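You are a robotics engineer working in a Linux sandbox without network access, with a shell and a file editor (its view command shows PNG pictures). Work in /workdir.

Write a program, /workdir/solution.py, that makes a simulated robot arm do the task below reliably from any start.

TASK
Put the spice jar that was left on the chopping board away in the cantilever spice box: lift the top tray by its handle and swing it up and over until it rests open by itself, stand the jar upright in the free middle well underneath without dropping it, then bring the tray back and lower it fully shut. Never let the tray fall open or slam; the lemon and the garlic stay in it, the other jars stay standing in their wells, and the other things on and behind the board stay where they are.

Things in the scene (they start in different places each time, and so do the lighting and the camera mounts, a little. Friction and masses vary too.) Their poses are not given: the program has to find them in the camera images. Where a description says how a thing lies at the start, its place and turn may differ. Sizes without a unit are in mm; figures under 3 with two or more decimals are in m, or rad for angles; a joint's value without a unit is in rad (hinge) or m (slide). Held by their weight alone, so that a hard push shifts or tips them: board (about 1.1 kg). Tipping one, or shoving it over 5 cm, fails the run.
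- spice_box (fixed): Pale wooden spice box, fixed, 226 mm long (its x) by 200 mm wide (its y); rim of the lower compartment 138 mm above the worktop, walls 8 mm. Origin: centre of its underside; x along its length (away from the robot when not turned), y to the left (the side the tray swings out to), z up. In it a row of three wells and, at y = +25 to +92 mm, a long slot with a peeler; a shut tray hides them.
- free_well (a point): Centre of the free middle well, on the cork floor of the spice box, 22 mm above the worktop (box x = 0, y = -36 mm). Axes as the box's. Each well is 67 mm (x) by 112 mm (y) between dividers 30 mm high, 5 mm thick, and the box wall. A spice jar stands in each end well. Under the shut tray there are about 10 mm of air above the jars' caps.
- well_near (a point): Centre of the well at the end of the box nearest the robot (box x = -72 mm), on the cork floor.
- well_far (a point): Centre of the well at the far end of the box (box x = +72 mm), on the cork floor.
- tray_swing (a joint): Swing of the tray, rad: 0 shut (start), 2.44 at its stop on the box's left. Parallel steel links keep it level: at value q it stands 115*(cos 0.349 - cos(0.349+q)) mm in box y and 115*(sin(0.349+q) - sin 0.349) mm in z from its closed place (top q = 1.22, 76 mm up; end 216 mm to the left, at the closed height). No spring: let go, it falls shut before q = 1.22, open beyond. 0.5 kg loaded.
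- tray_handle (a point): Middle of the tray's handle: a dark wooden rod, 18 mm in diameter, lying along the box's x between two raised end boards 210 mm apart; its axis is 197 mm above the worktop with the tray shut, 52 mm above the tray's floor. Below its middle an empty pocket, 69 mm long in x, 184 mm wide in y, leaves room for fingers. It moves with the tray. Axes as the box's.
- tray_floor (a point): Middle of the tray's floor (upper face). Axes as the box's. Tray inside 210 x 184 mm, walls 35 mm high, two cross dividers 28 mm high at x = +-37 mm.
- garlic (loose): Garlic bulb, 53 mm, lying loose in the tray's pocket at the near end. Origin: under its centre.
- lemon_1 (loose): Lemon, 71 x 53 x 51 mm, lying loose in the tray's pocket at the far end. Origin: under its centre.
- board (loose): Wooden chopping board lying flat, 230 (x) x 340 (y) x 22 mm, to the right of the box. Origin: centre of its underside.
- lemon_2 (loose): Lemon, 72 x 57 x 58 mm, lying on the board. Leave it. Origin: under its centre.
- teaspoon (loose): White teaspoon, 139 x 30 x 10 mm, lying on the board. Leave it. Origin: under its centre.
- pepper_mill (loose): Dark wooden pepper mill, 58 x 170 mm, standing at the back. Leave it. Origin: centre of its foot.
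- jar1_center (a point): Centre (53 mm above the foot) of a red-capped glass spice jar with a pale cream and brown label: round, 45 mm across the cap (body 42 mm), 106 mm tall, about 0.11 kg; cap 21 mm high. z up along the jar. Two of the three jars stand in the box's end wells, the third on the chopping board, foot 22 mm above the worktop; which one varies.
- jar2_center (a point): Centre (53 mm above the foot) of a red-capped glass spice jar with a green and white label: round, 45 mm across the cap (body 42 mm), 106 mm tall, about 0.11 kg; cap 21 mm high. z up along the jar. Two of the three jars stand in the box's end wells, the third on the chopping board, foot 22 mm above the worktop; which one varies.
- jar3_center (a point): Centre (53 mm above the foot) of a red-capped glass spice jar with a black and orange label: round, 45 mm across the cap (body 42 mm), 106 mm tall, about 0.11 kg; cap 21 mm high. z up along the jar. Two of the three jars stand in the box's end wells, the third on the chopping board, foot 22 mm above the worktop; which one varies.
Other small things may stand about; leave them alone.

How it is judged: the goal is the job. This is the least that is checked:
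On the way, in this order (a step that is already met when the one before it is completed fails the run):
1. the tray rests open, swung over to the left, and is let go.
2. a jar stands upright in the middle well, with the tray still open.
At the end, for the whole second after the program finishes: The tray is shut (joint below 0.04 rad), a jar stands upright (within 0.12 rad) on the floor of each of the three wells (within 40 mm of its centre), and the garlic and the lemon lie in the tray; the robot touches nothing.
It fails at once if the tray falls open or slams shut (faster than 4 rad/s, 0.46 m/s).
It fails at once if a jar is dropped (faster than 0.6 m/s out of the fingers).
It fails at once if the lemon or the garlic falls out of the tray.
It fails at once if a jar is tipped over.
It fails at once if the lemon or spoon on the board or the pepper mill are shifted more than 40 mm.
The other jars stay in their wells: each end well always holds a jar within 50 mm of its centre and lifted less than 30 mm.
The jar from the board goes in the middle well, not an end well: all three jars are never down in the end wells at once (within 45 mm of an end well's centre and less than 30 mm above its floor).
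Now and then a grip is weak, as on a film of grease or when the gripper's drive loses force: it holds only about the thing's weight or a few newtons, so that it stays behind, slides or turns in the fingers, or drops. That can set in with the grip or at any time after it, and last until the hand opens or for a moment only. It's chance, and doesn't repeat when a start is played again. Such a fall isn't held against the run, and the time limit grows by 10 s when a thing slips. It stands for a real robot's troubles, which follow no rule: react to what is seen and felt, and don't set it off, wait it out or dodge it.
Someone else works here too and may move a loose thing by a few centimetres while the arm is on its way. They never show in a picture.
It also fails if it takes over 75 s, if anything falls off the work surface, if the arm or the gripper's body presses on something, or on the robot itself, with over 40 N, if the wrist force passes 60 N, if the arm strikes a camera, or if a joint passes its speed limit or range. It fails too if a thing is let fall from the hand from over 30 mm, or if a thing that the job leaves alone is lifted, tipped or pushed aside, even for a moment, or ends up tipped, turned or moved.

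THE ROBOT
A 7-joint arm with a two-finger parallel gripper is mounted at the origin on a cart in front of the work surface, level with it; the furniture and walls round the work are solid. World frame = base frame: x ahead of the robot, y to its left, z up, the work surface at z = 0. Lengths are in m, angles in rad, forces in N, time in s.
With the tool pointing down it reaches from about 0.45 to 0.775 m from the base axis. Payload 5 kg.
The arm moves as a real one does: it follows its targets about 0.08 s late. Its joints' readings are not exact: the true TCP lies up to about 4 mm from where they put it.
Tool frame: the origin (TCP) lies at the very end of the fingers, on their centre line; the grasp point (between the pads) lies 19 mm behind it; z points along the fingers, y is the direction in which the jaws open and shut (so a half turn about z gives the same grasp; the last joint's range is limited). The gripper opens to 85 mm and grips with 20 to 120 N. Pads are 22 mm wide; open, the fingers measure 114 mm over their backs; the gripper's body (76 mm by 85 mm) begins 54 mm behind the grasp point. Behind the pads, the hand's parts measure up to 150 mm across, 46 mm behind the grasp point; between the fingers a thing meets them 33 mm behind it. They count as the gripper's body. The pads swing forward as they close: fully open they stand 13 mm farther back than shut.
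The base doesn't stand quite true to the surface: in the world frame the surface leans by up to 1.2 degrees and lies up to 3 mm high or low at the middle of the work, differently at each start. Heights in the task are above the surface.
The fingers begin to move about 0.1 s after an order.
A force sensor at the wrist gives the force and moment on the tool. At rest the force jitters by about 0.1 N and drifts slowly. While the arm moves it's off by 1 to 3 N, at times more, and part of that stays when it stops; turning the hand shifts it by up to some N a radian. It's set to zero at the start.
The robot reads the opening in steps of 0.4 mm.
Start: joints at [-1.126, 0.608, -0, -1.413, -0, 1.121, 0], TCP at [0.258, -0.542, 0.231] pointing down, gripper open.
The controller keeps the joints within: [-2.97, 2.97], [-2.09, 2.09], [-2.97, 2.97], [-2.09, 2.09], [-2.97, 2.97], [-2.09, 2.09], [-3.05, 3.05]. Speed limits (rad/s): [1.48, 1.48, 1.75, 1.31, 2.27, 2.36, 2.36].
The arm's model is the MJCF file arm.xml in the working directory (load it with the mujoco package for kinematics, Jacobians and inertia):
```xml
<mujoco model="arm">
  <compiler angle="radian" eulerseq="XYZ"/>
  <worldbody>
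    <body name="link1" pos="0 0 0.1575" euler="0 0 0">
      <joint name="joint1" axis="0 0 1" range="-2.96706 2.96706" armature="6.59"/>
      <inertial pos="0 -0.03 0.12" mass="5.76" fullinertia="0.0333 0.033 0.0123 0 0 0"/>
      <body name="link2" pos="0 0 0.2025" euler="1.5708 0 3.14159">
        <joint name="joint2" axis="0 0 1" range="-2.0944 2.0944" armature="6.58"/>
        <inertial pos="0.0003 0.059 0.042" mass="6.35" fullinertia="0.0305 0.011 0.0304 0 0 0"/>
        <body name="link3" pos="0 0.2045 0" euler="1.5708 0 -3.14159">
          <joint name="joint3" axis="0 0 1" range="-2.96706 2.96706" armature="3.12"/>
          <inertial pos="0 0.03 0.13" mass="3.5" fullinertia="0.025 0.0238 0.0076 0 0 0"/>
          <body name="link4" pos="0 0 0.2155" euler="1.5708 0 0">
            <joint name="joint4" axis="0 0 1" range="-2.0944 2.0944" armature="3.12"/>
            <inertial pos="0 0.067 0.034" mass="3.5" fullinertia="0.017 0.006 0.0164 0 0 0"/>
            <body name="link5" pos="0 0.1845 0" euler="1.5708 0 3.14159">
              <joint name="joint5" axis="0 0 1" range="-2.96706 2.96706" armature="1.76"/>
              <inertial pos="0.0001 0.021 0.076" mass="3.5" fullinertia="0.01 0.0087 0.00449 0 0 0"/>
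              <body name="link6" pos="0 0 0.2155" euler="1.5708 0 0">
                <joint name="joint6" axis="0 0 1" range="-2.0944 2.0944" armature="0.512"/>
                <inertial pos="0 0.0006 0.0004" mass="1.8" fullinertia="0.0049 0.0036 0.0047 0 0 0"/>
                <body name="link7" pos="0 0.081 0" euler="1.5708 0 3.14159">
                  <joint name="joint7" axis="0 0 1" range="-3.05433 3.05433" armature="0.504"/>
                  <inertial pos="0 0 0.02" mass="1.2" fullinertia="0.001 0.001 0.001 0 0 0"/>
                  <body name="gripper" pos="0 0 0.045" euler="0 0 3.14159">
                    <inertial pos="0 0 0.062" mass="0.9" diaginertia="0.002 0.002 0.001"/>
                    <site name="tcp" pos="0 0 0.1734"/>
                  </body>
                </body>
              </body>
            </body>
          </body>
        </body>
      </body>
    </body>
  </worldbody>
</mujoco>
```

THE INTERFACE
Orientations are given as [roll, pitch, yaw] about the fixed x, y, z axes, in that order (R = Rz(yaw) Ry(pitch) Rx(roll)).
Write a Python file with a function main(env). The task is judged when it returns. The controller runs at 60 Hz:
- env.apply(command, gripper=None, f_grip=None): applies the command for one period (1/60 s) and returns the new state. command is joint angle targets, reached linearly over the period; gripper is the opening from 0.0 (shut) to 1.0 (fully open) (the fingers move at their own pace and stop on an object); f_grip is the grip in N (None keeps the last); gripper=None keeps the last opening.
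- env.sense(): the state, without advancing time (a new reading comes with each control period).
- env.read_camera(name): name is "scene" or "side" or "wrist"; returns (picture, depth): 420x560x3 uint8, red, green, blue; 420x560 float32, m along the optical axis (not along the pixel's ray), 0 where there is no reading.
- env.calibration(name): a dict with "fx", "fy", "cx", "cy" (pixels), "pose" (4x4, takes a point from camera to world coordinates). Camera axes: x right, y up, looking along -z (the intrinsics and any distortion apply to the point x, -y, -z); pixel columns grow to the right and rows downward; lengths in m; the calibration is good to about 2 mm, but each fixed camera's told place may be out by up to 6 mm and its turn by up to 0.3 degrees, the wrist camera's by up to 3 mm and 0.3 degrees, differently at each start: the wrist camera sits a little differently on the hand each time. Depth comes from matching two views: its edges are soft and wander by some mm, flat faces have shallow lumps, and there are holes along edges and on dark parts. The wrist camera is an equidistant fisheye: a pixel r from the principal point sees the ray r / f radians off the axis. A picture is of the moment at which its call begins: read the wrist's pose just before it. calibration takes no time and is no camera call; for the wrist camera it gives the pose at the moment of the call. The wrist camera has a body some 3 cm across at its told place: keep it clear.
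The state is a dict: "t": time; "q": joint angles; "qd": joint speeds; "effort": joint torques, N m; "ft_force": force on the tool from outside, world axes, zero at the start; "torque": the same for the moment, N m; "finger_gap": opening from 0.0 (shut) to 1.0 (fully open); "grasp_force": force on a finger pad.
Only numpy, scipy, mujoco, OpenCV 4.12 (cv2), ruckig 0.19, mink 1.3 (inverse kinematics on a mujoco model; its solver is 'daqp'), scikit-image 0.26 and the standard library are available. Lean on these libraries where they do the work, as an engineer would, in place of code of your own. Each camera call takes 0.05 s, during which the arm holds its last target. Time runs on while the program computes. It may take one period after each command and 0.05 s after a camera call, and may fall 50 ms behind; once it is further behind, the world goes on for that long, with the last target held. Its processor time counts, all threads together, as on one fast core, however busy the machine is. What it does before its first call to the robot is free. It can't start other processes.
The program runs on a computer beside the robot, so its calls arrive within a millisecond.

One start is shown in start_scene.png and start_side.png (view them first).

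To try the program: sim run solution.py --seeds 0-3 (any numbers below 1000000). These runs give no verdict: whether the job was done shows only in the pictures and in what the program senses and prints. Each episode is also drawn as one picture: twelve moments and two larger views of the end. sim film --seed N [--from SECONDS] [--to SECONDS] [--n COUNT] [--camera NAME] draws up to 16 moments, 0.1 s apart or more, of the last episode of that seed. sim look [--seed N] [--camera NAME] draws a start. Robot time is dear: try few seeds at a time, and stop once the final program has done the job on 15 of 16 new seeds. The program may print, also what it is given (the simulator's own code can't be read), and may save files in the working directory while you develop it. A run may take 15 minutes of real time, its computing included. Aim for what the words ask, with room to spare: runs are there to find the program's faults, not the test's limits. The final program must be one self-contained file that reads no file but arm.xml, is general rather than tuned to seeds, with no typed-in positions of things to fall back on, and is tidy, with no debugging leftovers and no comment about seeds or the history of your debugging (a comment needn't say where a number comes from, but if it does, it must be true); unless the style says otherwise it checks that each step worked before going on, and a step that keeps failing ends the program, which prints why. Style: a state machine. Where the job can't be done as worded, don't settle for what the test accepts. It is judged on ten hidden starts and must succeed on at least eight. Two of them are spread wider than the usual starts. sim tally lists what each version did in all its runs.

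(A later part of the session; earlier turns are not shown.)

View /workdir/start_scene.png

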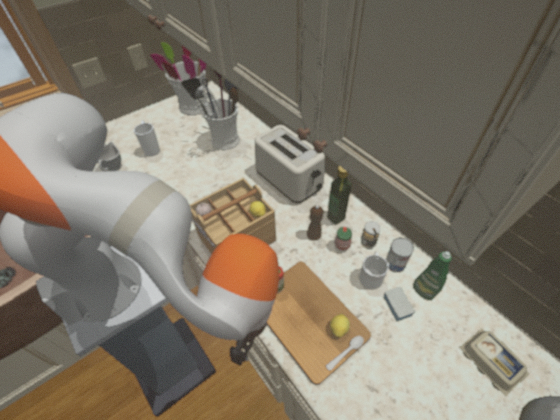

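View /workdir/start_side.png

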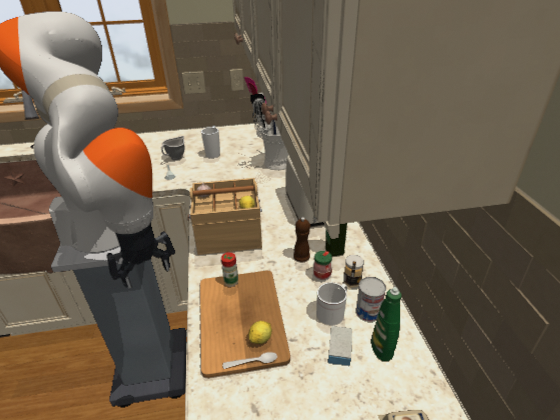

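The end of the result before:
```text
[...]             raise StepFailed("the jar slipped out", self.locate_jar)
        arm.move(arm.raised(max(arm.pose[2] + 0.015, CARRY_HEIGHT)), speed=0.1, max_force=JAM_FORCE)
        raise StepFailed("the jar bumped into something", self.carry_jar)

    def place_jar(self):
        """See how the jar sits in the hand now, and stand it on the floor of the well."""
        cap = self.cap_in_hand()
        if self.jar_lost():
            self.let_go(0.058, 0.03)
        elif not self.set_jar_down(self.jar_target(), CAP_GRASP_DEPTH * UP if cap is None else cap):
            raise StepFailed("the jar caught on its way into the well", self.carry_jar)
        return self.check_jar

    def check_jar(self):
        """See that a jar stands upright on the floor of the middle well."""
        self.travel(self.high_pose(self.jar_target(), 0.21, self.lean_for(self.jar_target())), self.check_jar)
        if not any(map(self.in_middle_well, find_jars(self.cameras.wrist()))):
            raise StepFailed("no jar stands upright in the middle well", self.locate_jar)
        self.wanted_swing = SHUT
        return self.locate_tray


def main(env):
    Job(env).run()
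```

```bash
cd /workdir; sim run solution.py --seeds 100-107
```

```text
seed 100: ran (35.38 s, 0.2 s of it while the program computed)
  peaks (forces smoothed over 0.04 s; joint_speed as a share of its limit): {'wrist_N': 7.01, 'joint_speed': 0.59}
  printed:
    34.0 s: done: the jar stands in the middle well and the tray is shut.
seed 101: ran (35.38 s, 0.19 s of it while the program computed)
  peaks (forces smoothed over 0.04 s; joint_speed as a share of its limit): {'wrist_N': 6.46, 'joint_speed': 0.63}
  printed:
    34.0 s: done: the jar stands in the middle well and the tray is shut.
seed 102: ran (35.86 s, 0.29 s of it while the program computed)
  peaks (forces smoothed over 0.04 s; joint_speed as a share of its limit): {'wrist_N': 6.73, 'joint_speed': 0.64}
  printed:
    34.5 s: done: the jar stands in the middle well and the tray is shut.
seed 103: ran (34.58 s, 0.17 s of it while the program computed)
  peaks (forces smoothed over 0.04 s; joint_speed as a share of its limit): {'wrist_N': 7.14, 'joint_speed': 0.57}
  printed:
    33.2 s: done: the jar stands in the middle well and the tray is shut.
seed 104: ran (35.93 s, 0.38 s of it while the program computed)
  peaks (forces smoothed over 0.04 s; joint_speed as a share of its limit): {'wrist_N': 7.18, 'joint_speed': 0.6}
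  printed:
    34.6 s: done: the jar stands in the middle well and the tray is shut.
seed 105: ran (48.66 s, 0.36 s of it while the program computed)
  peaks (forces smoothed over 0.04 s; joint_speed as a share of its limit): {'wrist_N': 6.62, 'joint_speed': 0.6}
  printed:
    21.3 s: lift_jar failed: the grip on the jar gave way
    47.3 s: done: the jar stands in the middle well and the tray is shut.
seed 106: ran (35.73 s, 0.2 s of it while the program computed)
  peaks (forces smoothed over 0.04 s; joint_speed as a share of its limit): {'wrist_N': 7.07, 'joint_speed': 0.6}
  printed:
    34.4 s: done: the jar stands in the middle well and the tray is shut.
seed 107: ran (35.51 s, 0.26 s of it while the program computed)
  peaks (forces smoothed over 0.04 s; joint_speed as a share of its limit): {'wrist_N': 9.4, 'joint_speed': 0.61}
  printed:
    34.2 s: done: the jar stands in the middle well and the tray is shut.
seed 100 drawn, picture: /workdir/pics/film_34_100.png
seed 101 drawn, picture: /workdir/pics/film_34_101.png
seed 102 drawn, picture: /workdir/pics/film_34_102.png
seed 103 drawn, picture: /workdir/pics/film_34_103.png
seed 104 drawn, picture: /workdir/pics/film_34_104.png
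seed 105 drawn, picture: /workdir/pics/film_34_105.png
seed 106 drawn, picture: /workdir/pics/film_34_106.png
seed 107 drawn, picture: /workdir/pics/film_34_107.png
8 run
```

```bash
cd /workdir; sim film --seed 105 --from 16.5 --to 22.5 --n 16 --camera wrist; sim run solution.py --seeds 108-115
```

```text
picture: /workdir/pics/part_0_105.png
seed 108: ran (35.56 s, 0.16 s of it while the program computed)
  peaks (forces smoothed over 0.04 s; joint_speed as a share of its limit): {'wrist_N': 6.7, 'joint_speed': 0.59}
  printed:
    34.2 s: done: the jar stands in the middle well and the tray is shut.
seed 109: ran (36.52 s, 0.22 s of it while the program computed)
  peaks (forces smoothed over 0.04 s; joint_speed as a share of its limit): {'wrist_N': 7.52, 'joint_speed': 0.65}
  printed:
    35.2 s: done: the jar stands in the middle well and the tray is shut.
seed 110: ran (34.83 s, 0.24 s of it while the program computed)
  peaks (forces smoothed over 0.04 s; joint_speed as a share of its limit): {'wrist_N': 6.56, 'joint_speed': 0.6}
  printed:
    33.5 s: done: the jar stands in the middle well and the tray is shut.
seed 111: ran (42.8 s, 0.2 s of it while the program computed)
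  peaks (forces smoothed over 0.04 s; joint_speed as a share of its limit): {'wrist_N': 6.58, 'joint_speed': 0.61}
  printed:
    20.2 s: lift_jar failed: the grip on the jar gave way
    41.5 s: done: the jar stands in the middle well and the tray is shut.
seed 112: ran (35.63 s, 0.23 s of it while the program computed)
  peaks (forces smoothed over 0.04 s; joint_speed as a share of its limit): {'wrist_N': 6.47, 'joint_speed': 0.62}
  printed:
    34.3 s: done: the jar stands in the middle well and the tray is shut.
seed 113: ran (35.42 s, 0.17 s of it while the program computed)
  peaks (forces smoothed over 0.04 s; joint_speed as a share of its limit): {'wrist_N': 8.8, 'joint_speed': 0.61}
  printed:
    34.1 s: done: the jar stands in the middle well and the tray is shut.
seed 114: ran (35.19 s, 0.23 s of it while the program computed)
  peaks (forces smoothed over 0.04 s; joint_speed as a share of its limit): {'wrist_N': 7.34, 'joint_speed': 0.58}
  printed:
    33.8 s: done: the jar stands in the middle well and the tray is shut.
seed 115: ran (35.84 s, 0.21 s of it while the program computed)
  peaks (forces smoothed over 0.04 s; joint_speed as a share of its limit): {'wrist_N': 6.71, 'joint_speed': 0.61}
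  printed:
    34.5 s: done: the jar stands in the middle well and the tray is shut.
seed 108 drawn, picture: /workdir/pics/film_42_108.png
seed 109 drawn, picture: /workdir/pics/film_42_109.png
seed 110 drawn, picture: /workdir/pics/film_42_110.png
seed 111 drawn, picture: /workdir/pics/film_42_111.png
seed 112 drawn, picture: /workdir/pics/film_42_112.png
seed 113 drawn, picture: /workdir/pics/film_42_113.png
seed 114 drawn, picture: /workdir/pics/film_42_114.png
seed 115 drawn, picture: /workdir/pics/film_42_115.png
8 run
```

```bash
cd /workdir; sim film --seed 111 --from 16.5 --to 21 --n 16 --camera wrist; python - <<'E'
import cv2,numpy as np
for name,fs in (('a',[f'pics/film_34_{s}.png' for s in range(100,108)]),('b',[f'pics/film_42_{s}.png' for s in range(108,116)])):
    rows=[]
    for f in fs:
        im=cv2.imread(f)
        t=np.hstack([im[:225,:300],im[450:675,:300],im[450:675,900:1200],cv2.resize(im[675:,:],(600,225),interpolation=cv2.INTER_AREA)])
        cv2.putText(t,f[-7:-4],(5,215),0,.7,(0,255,255),2);rows.append(t)
    cv2.imwrite(f'pics/{name}.png',np.vstack(rows))
E
sim tally; ls pics | grep part
```

View /workdir/pics/part_0_105.png

View /workdir/pics/a.png

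View /workdir/pics/b.png

```text
picture: /workdir/pics/part_1_111.png
version 1, grab0.py: 6 runs, on seeds 0-5; peak wrist force 0 N, highest fall 0 mm, largest shift of a thing to be left alone 0 mm
version 2, grab1.py: 3 runs, on seeds 0-2; peak wrist force 2 N, highest fall 0 mm, largest shift of a thing to be left alone 1 mm
version 3, dev.py: 10 runs, on seeds 0-9; peak wrist force 39 N, highest fall 0 mm, largest shift of a thing to be left alone 0 mm
version 4, dev.py: 4 runs, on seeds 10-13; peak wrist force 8 N, highest fall 0 mm, largest shift of a thing to be left alone 0 mm
version 5, fA.py: 1 runs, on seeds 20; peak wrist force 7 N, highest fall 34 mm, largest shift of a thing to be left alone 0 mm
version 6, fB.py: 1 runs, on seeds 21; peak wrist force 8 N, highest fall 124 mm, largest shift of a thing to be left alone 0 mm
version 7, fC.py: 1 runs, on seeds 22; peak wrist force 6 N, highest fall 12 mm, largest shift of a thing to be left alone 0 mm
version 8, solution.py as it stands: 16 runs, on seeds 100-115; peak wrist force 9 N, highest fall 0 mm, largest shift of a thing to be left alone 0 mm
part_0_105.png
part_1_111.png
```

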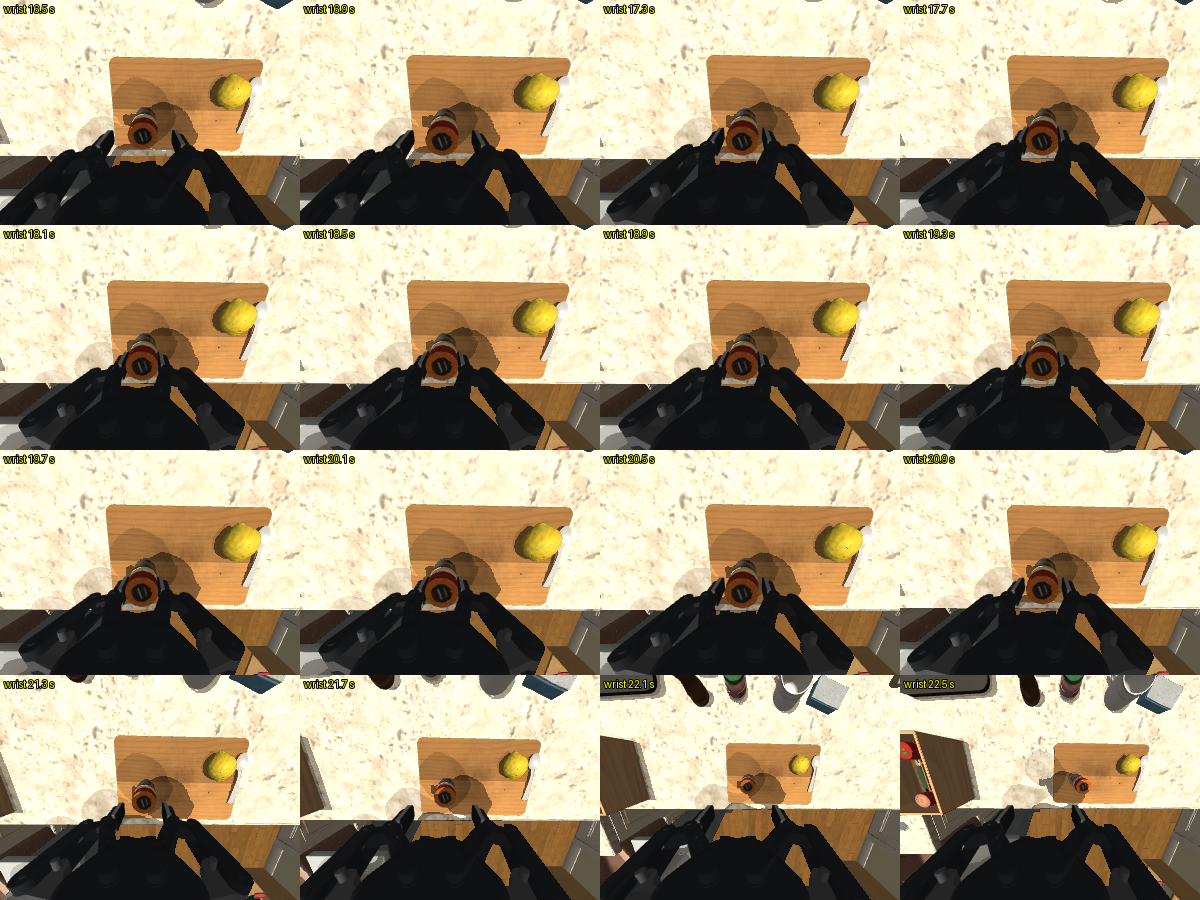

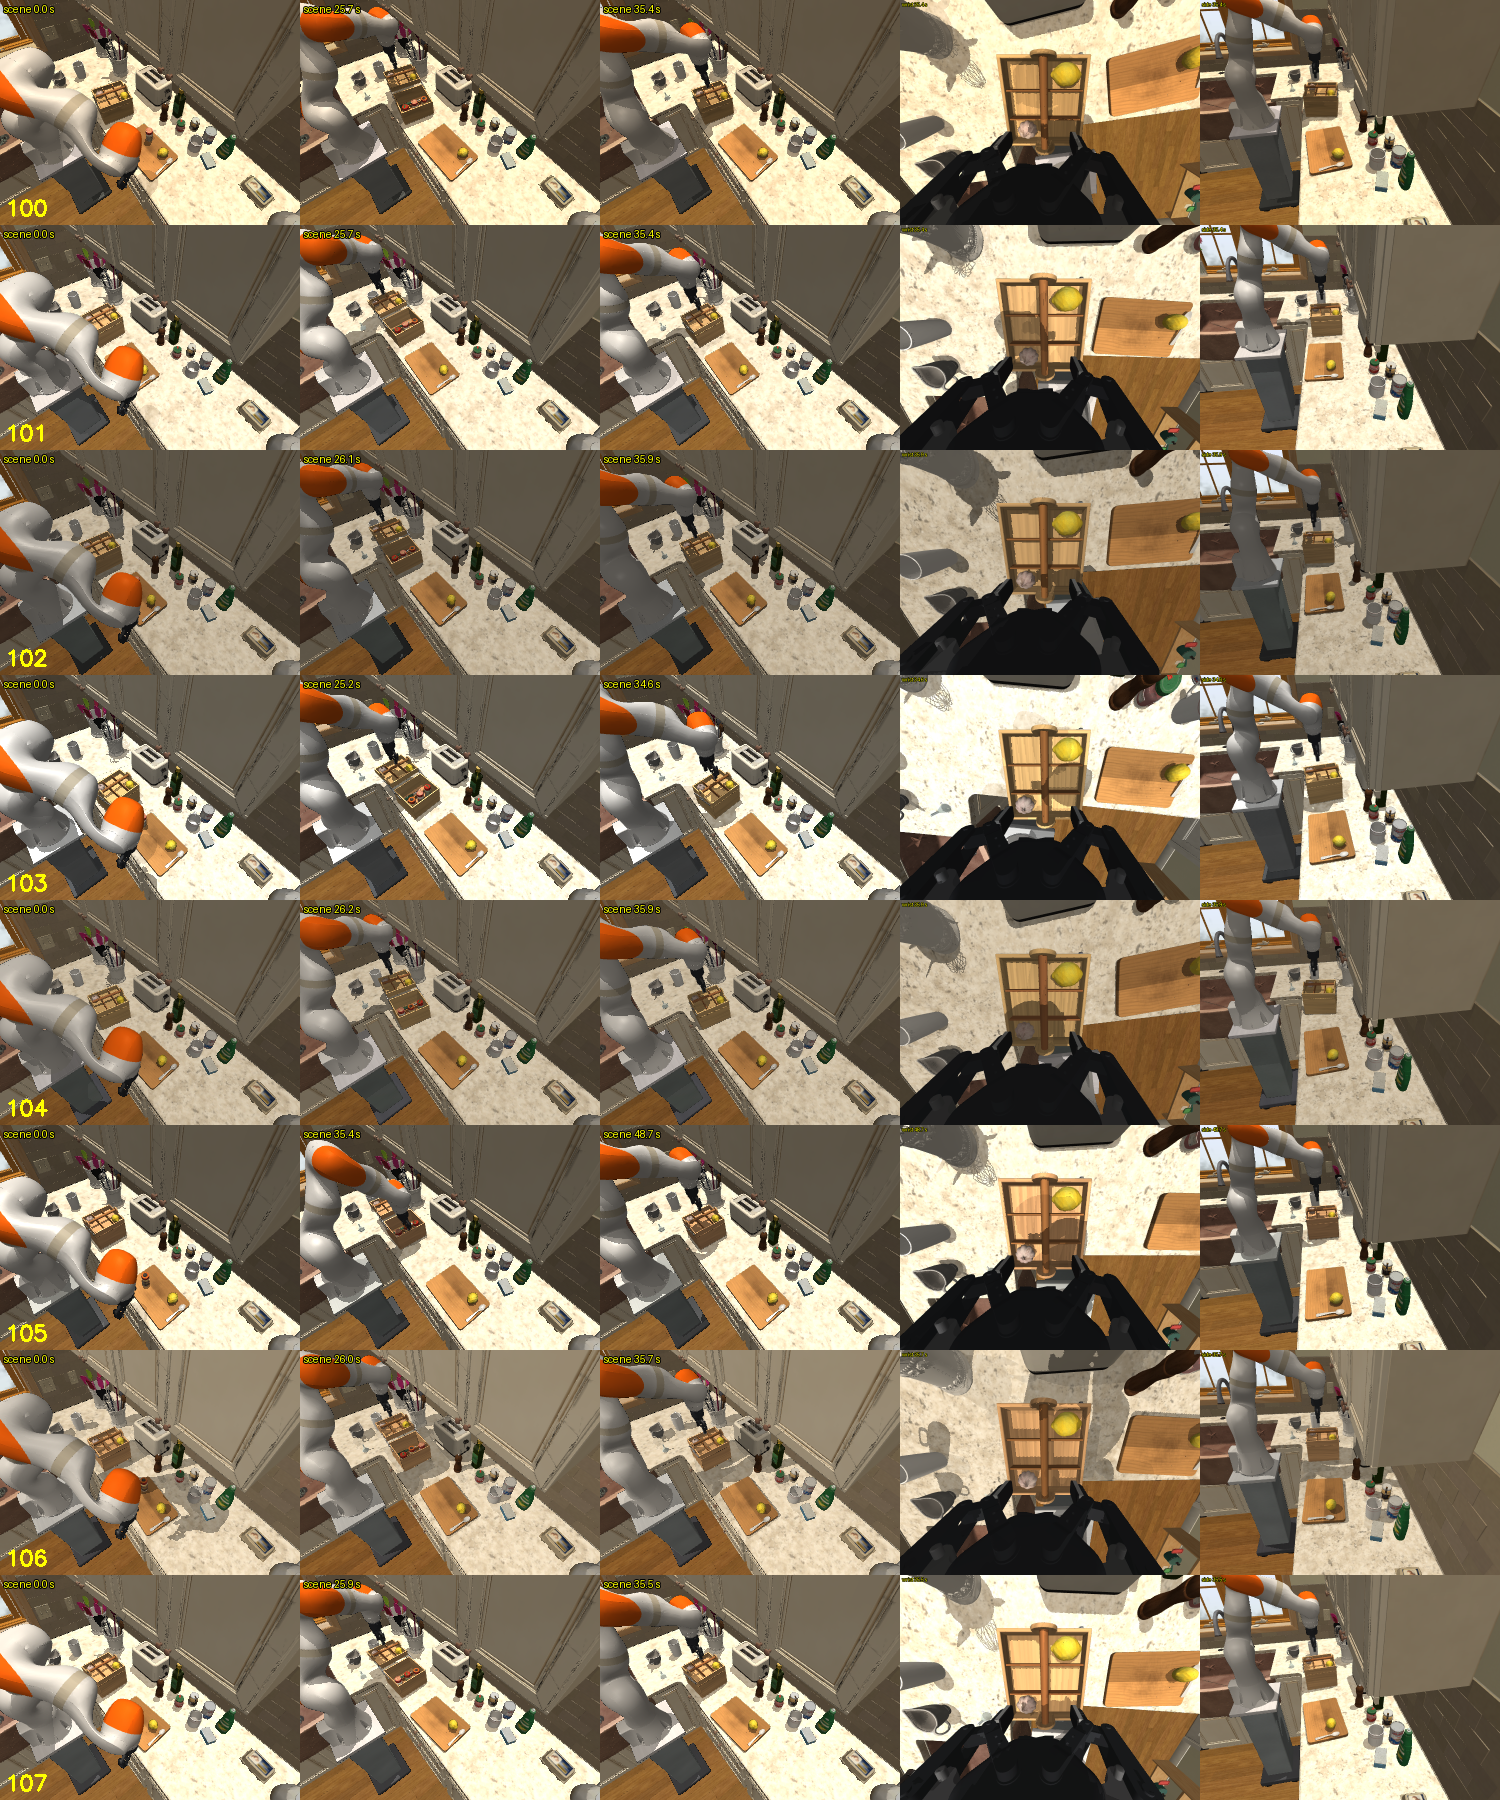

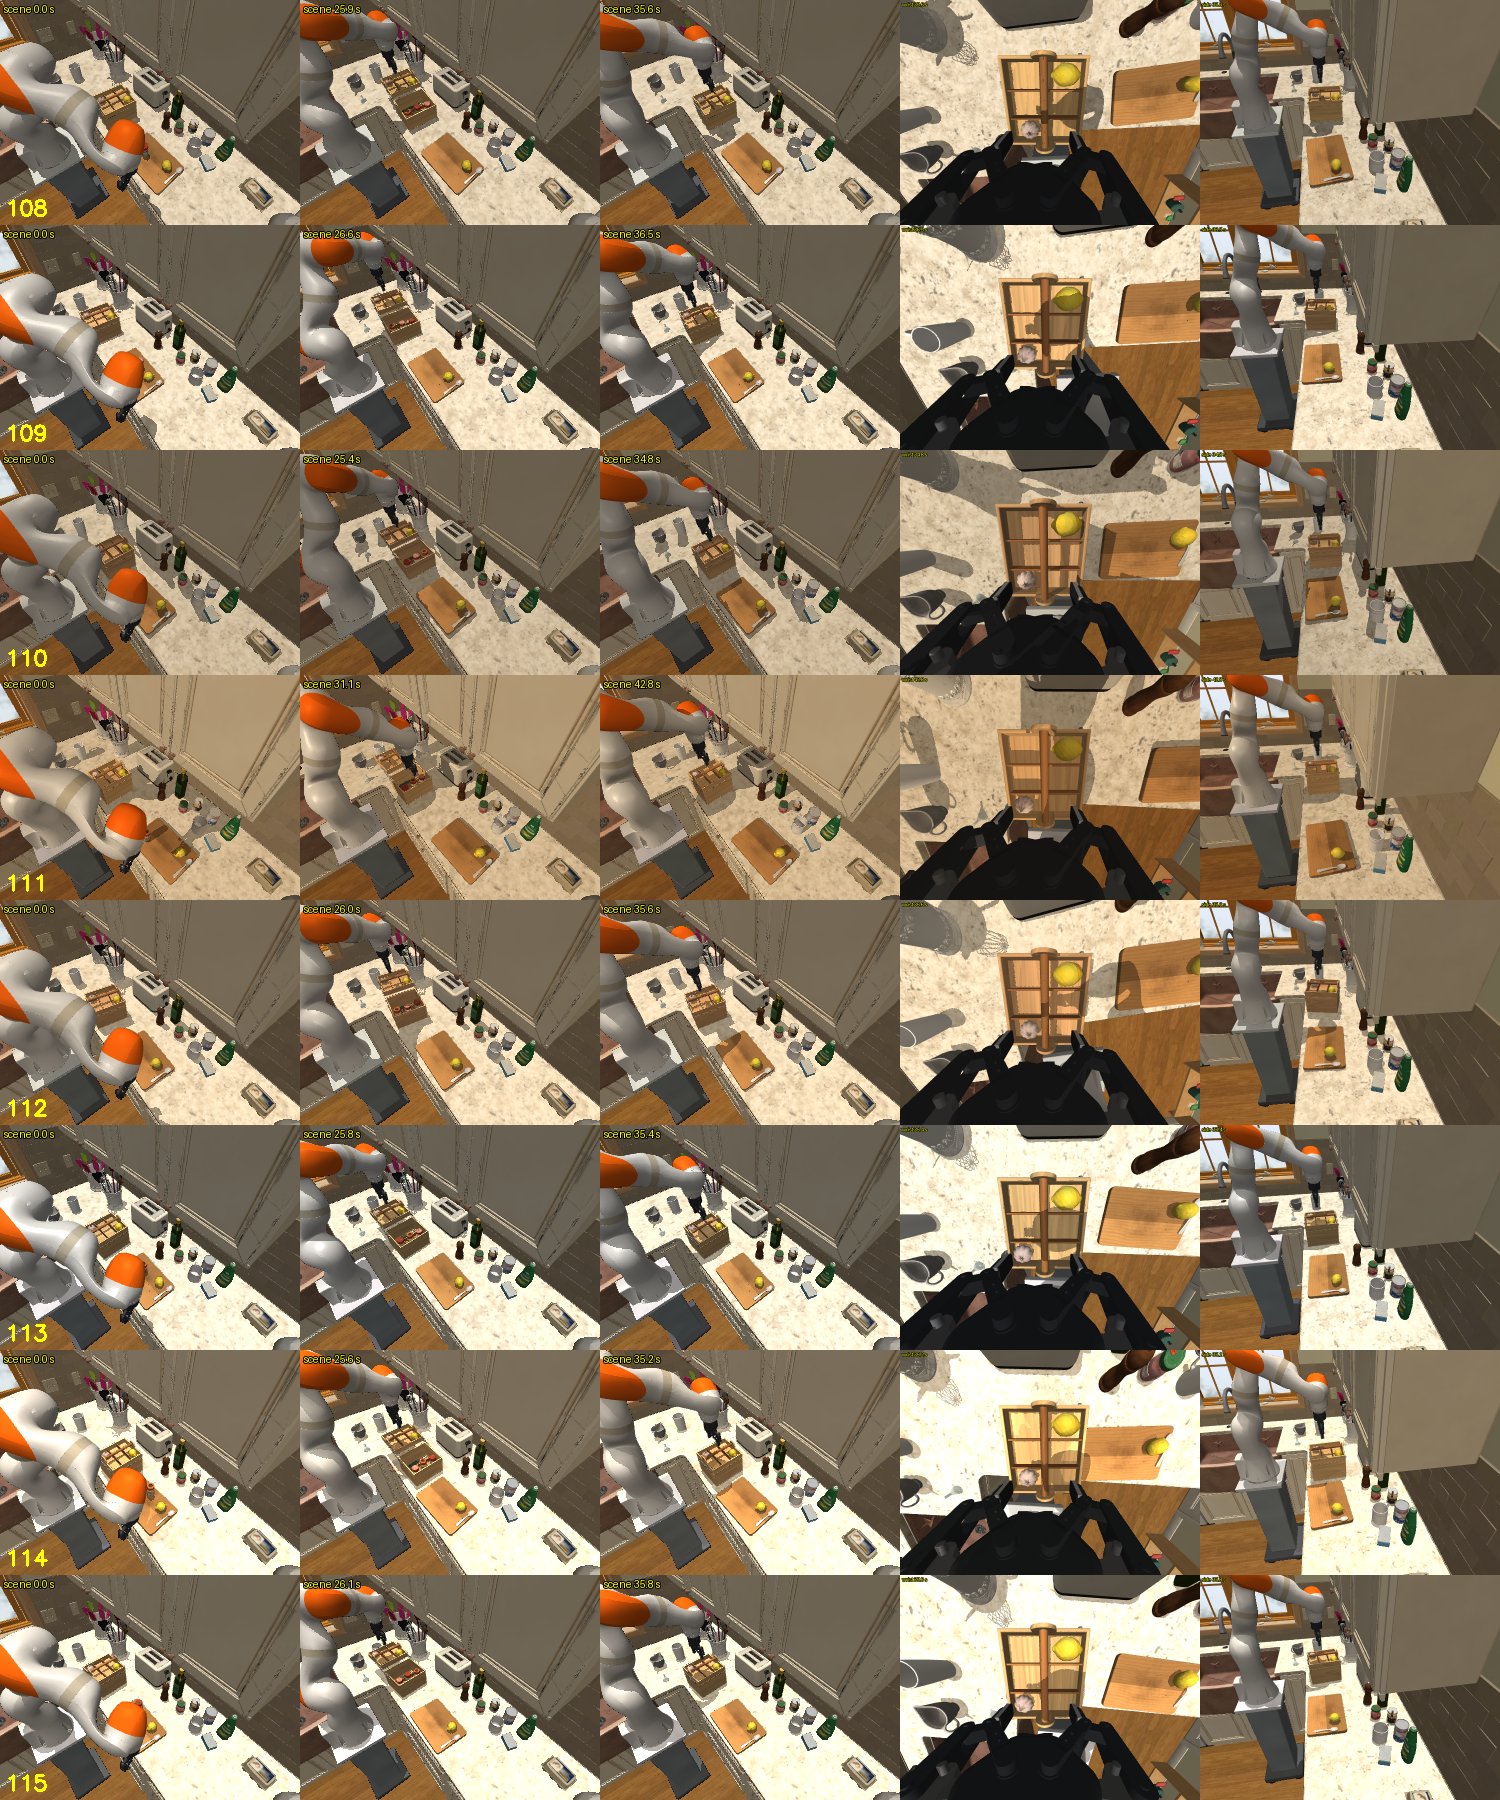

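View /workdir/pics/part_1_111.png

```bash
cd /workdir; mkdir -p dev_files; mv base.py clr.py dev.py f[ABC].py grab?.py inj.py plot.py t?.py util.py wp.py data dev_files/; grep -niE "seed|dbg|debug|pickle|open\(|print\(" solution.py; sim tally | tail -1; ls
```

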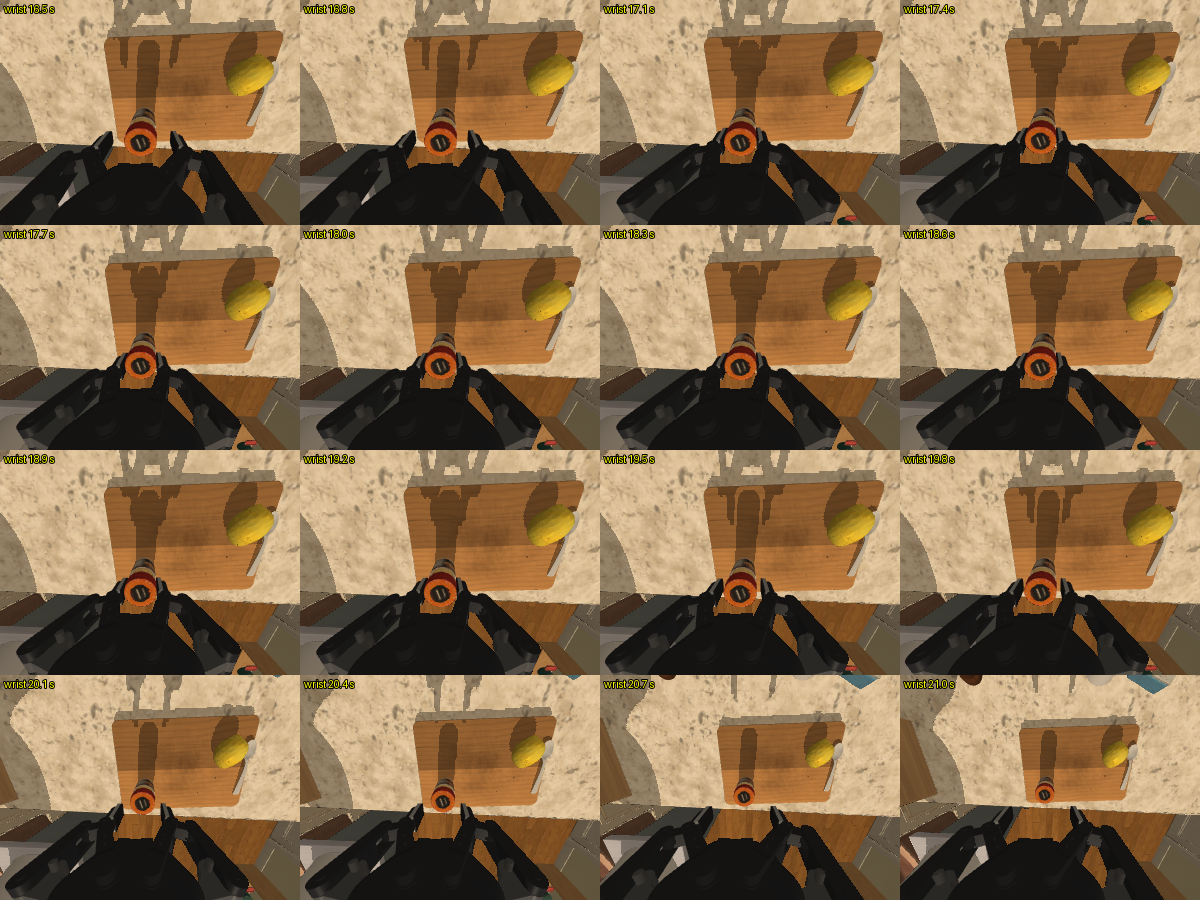

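```text
520:                print(f"{self.arm.state['t']:.1f} s: {name} failed: {failure}")
522:                    print(f"Giving up in {name}: {failure}")
525:        print(f"{self.arm.state['t']:.1f} s: done: the jar stands in the middle well and the tray is shut.")
version 8, solution.py as it stands: 16 runs, on seeds 100-115; peak wrist force 9 N, highest fall 0 mm, largest shift of a thing to be left alone 0 mm
arm.xml
dev_files
pics
solution.py
start_scene.png
start_side.png
```

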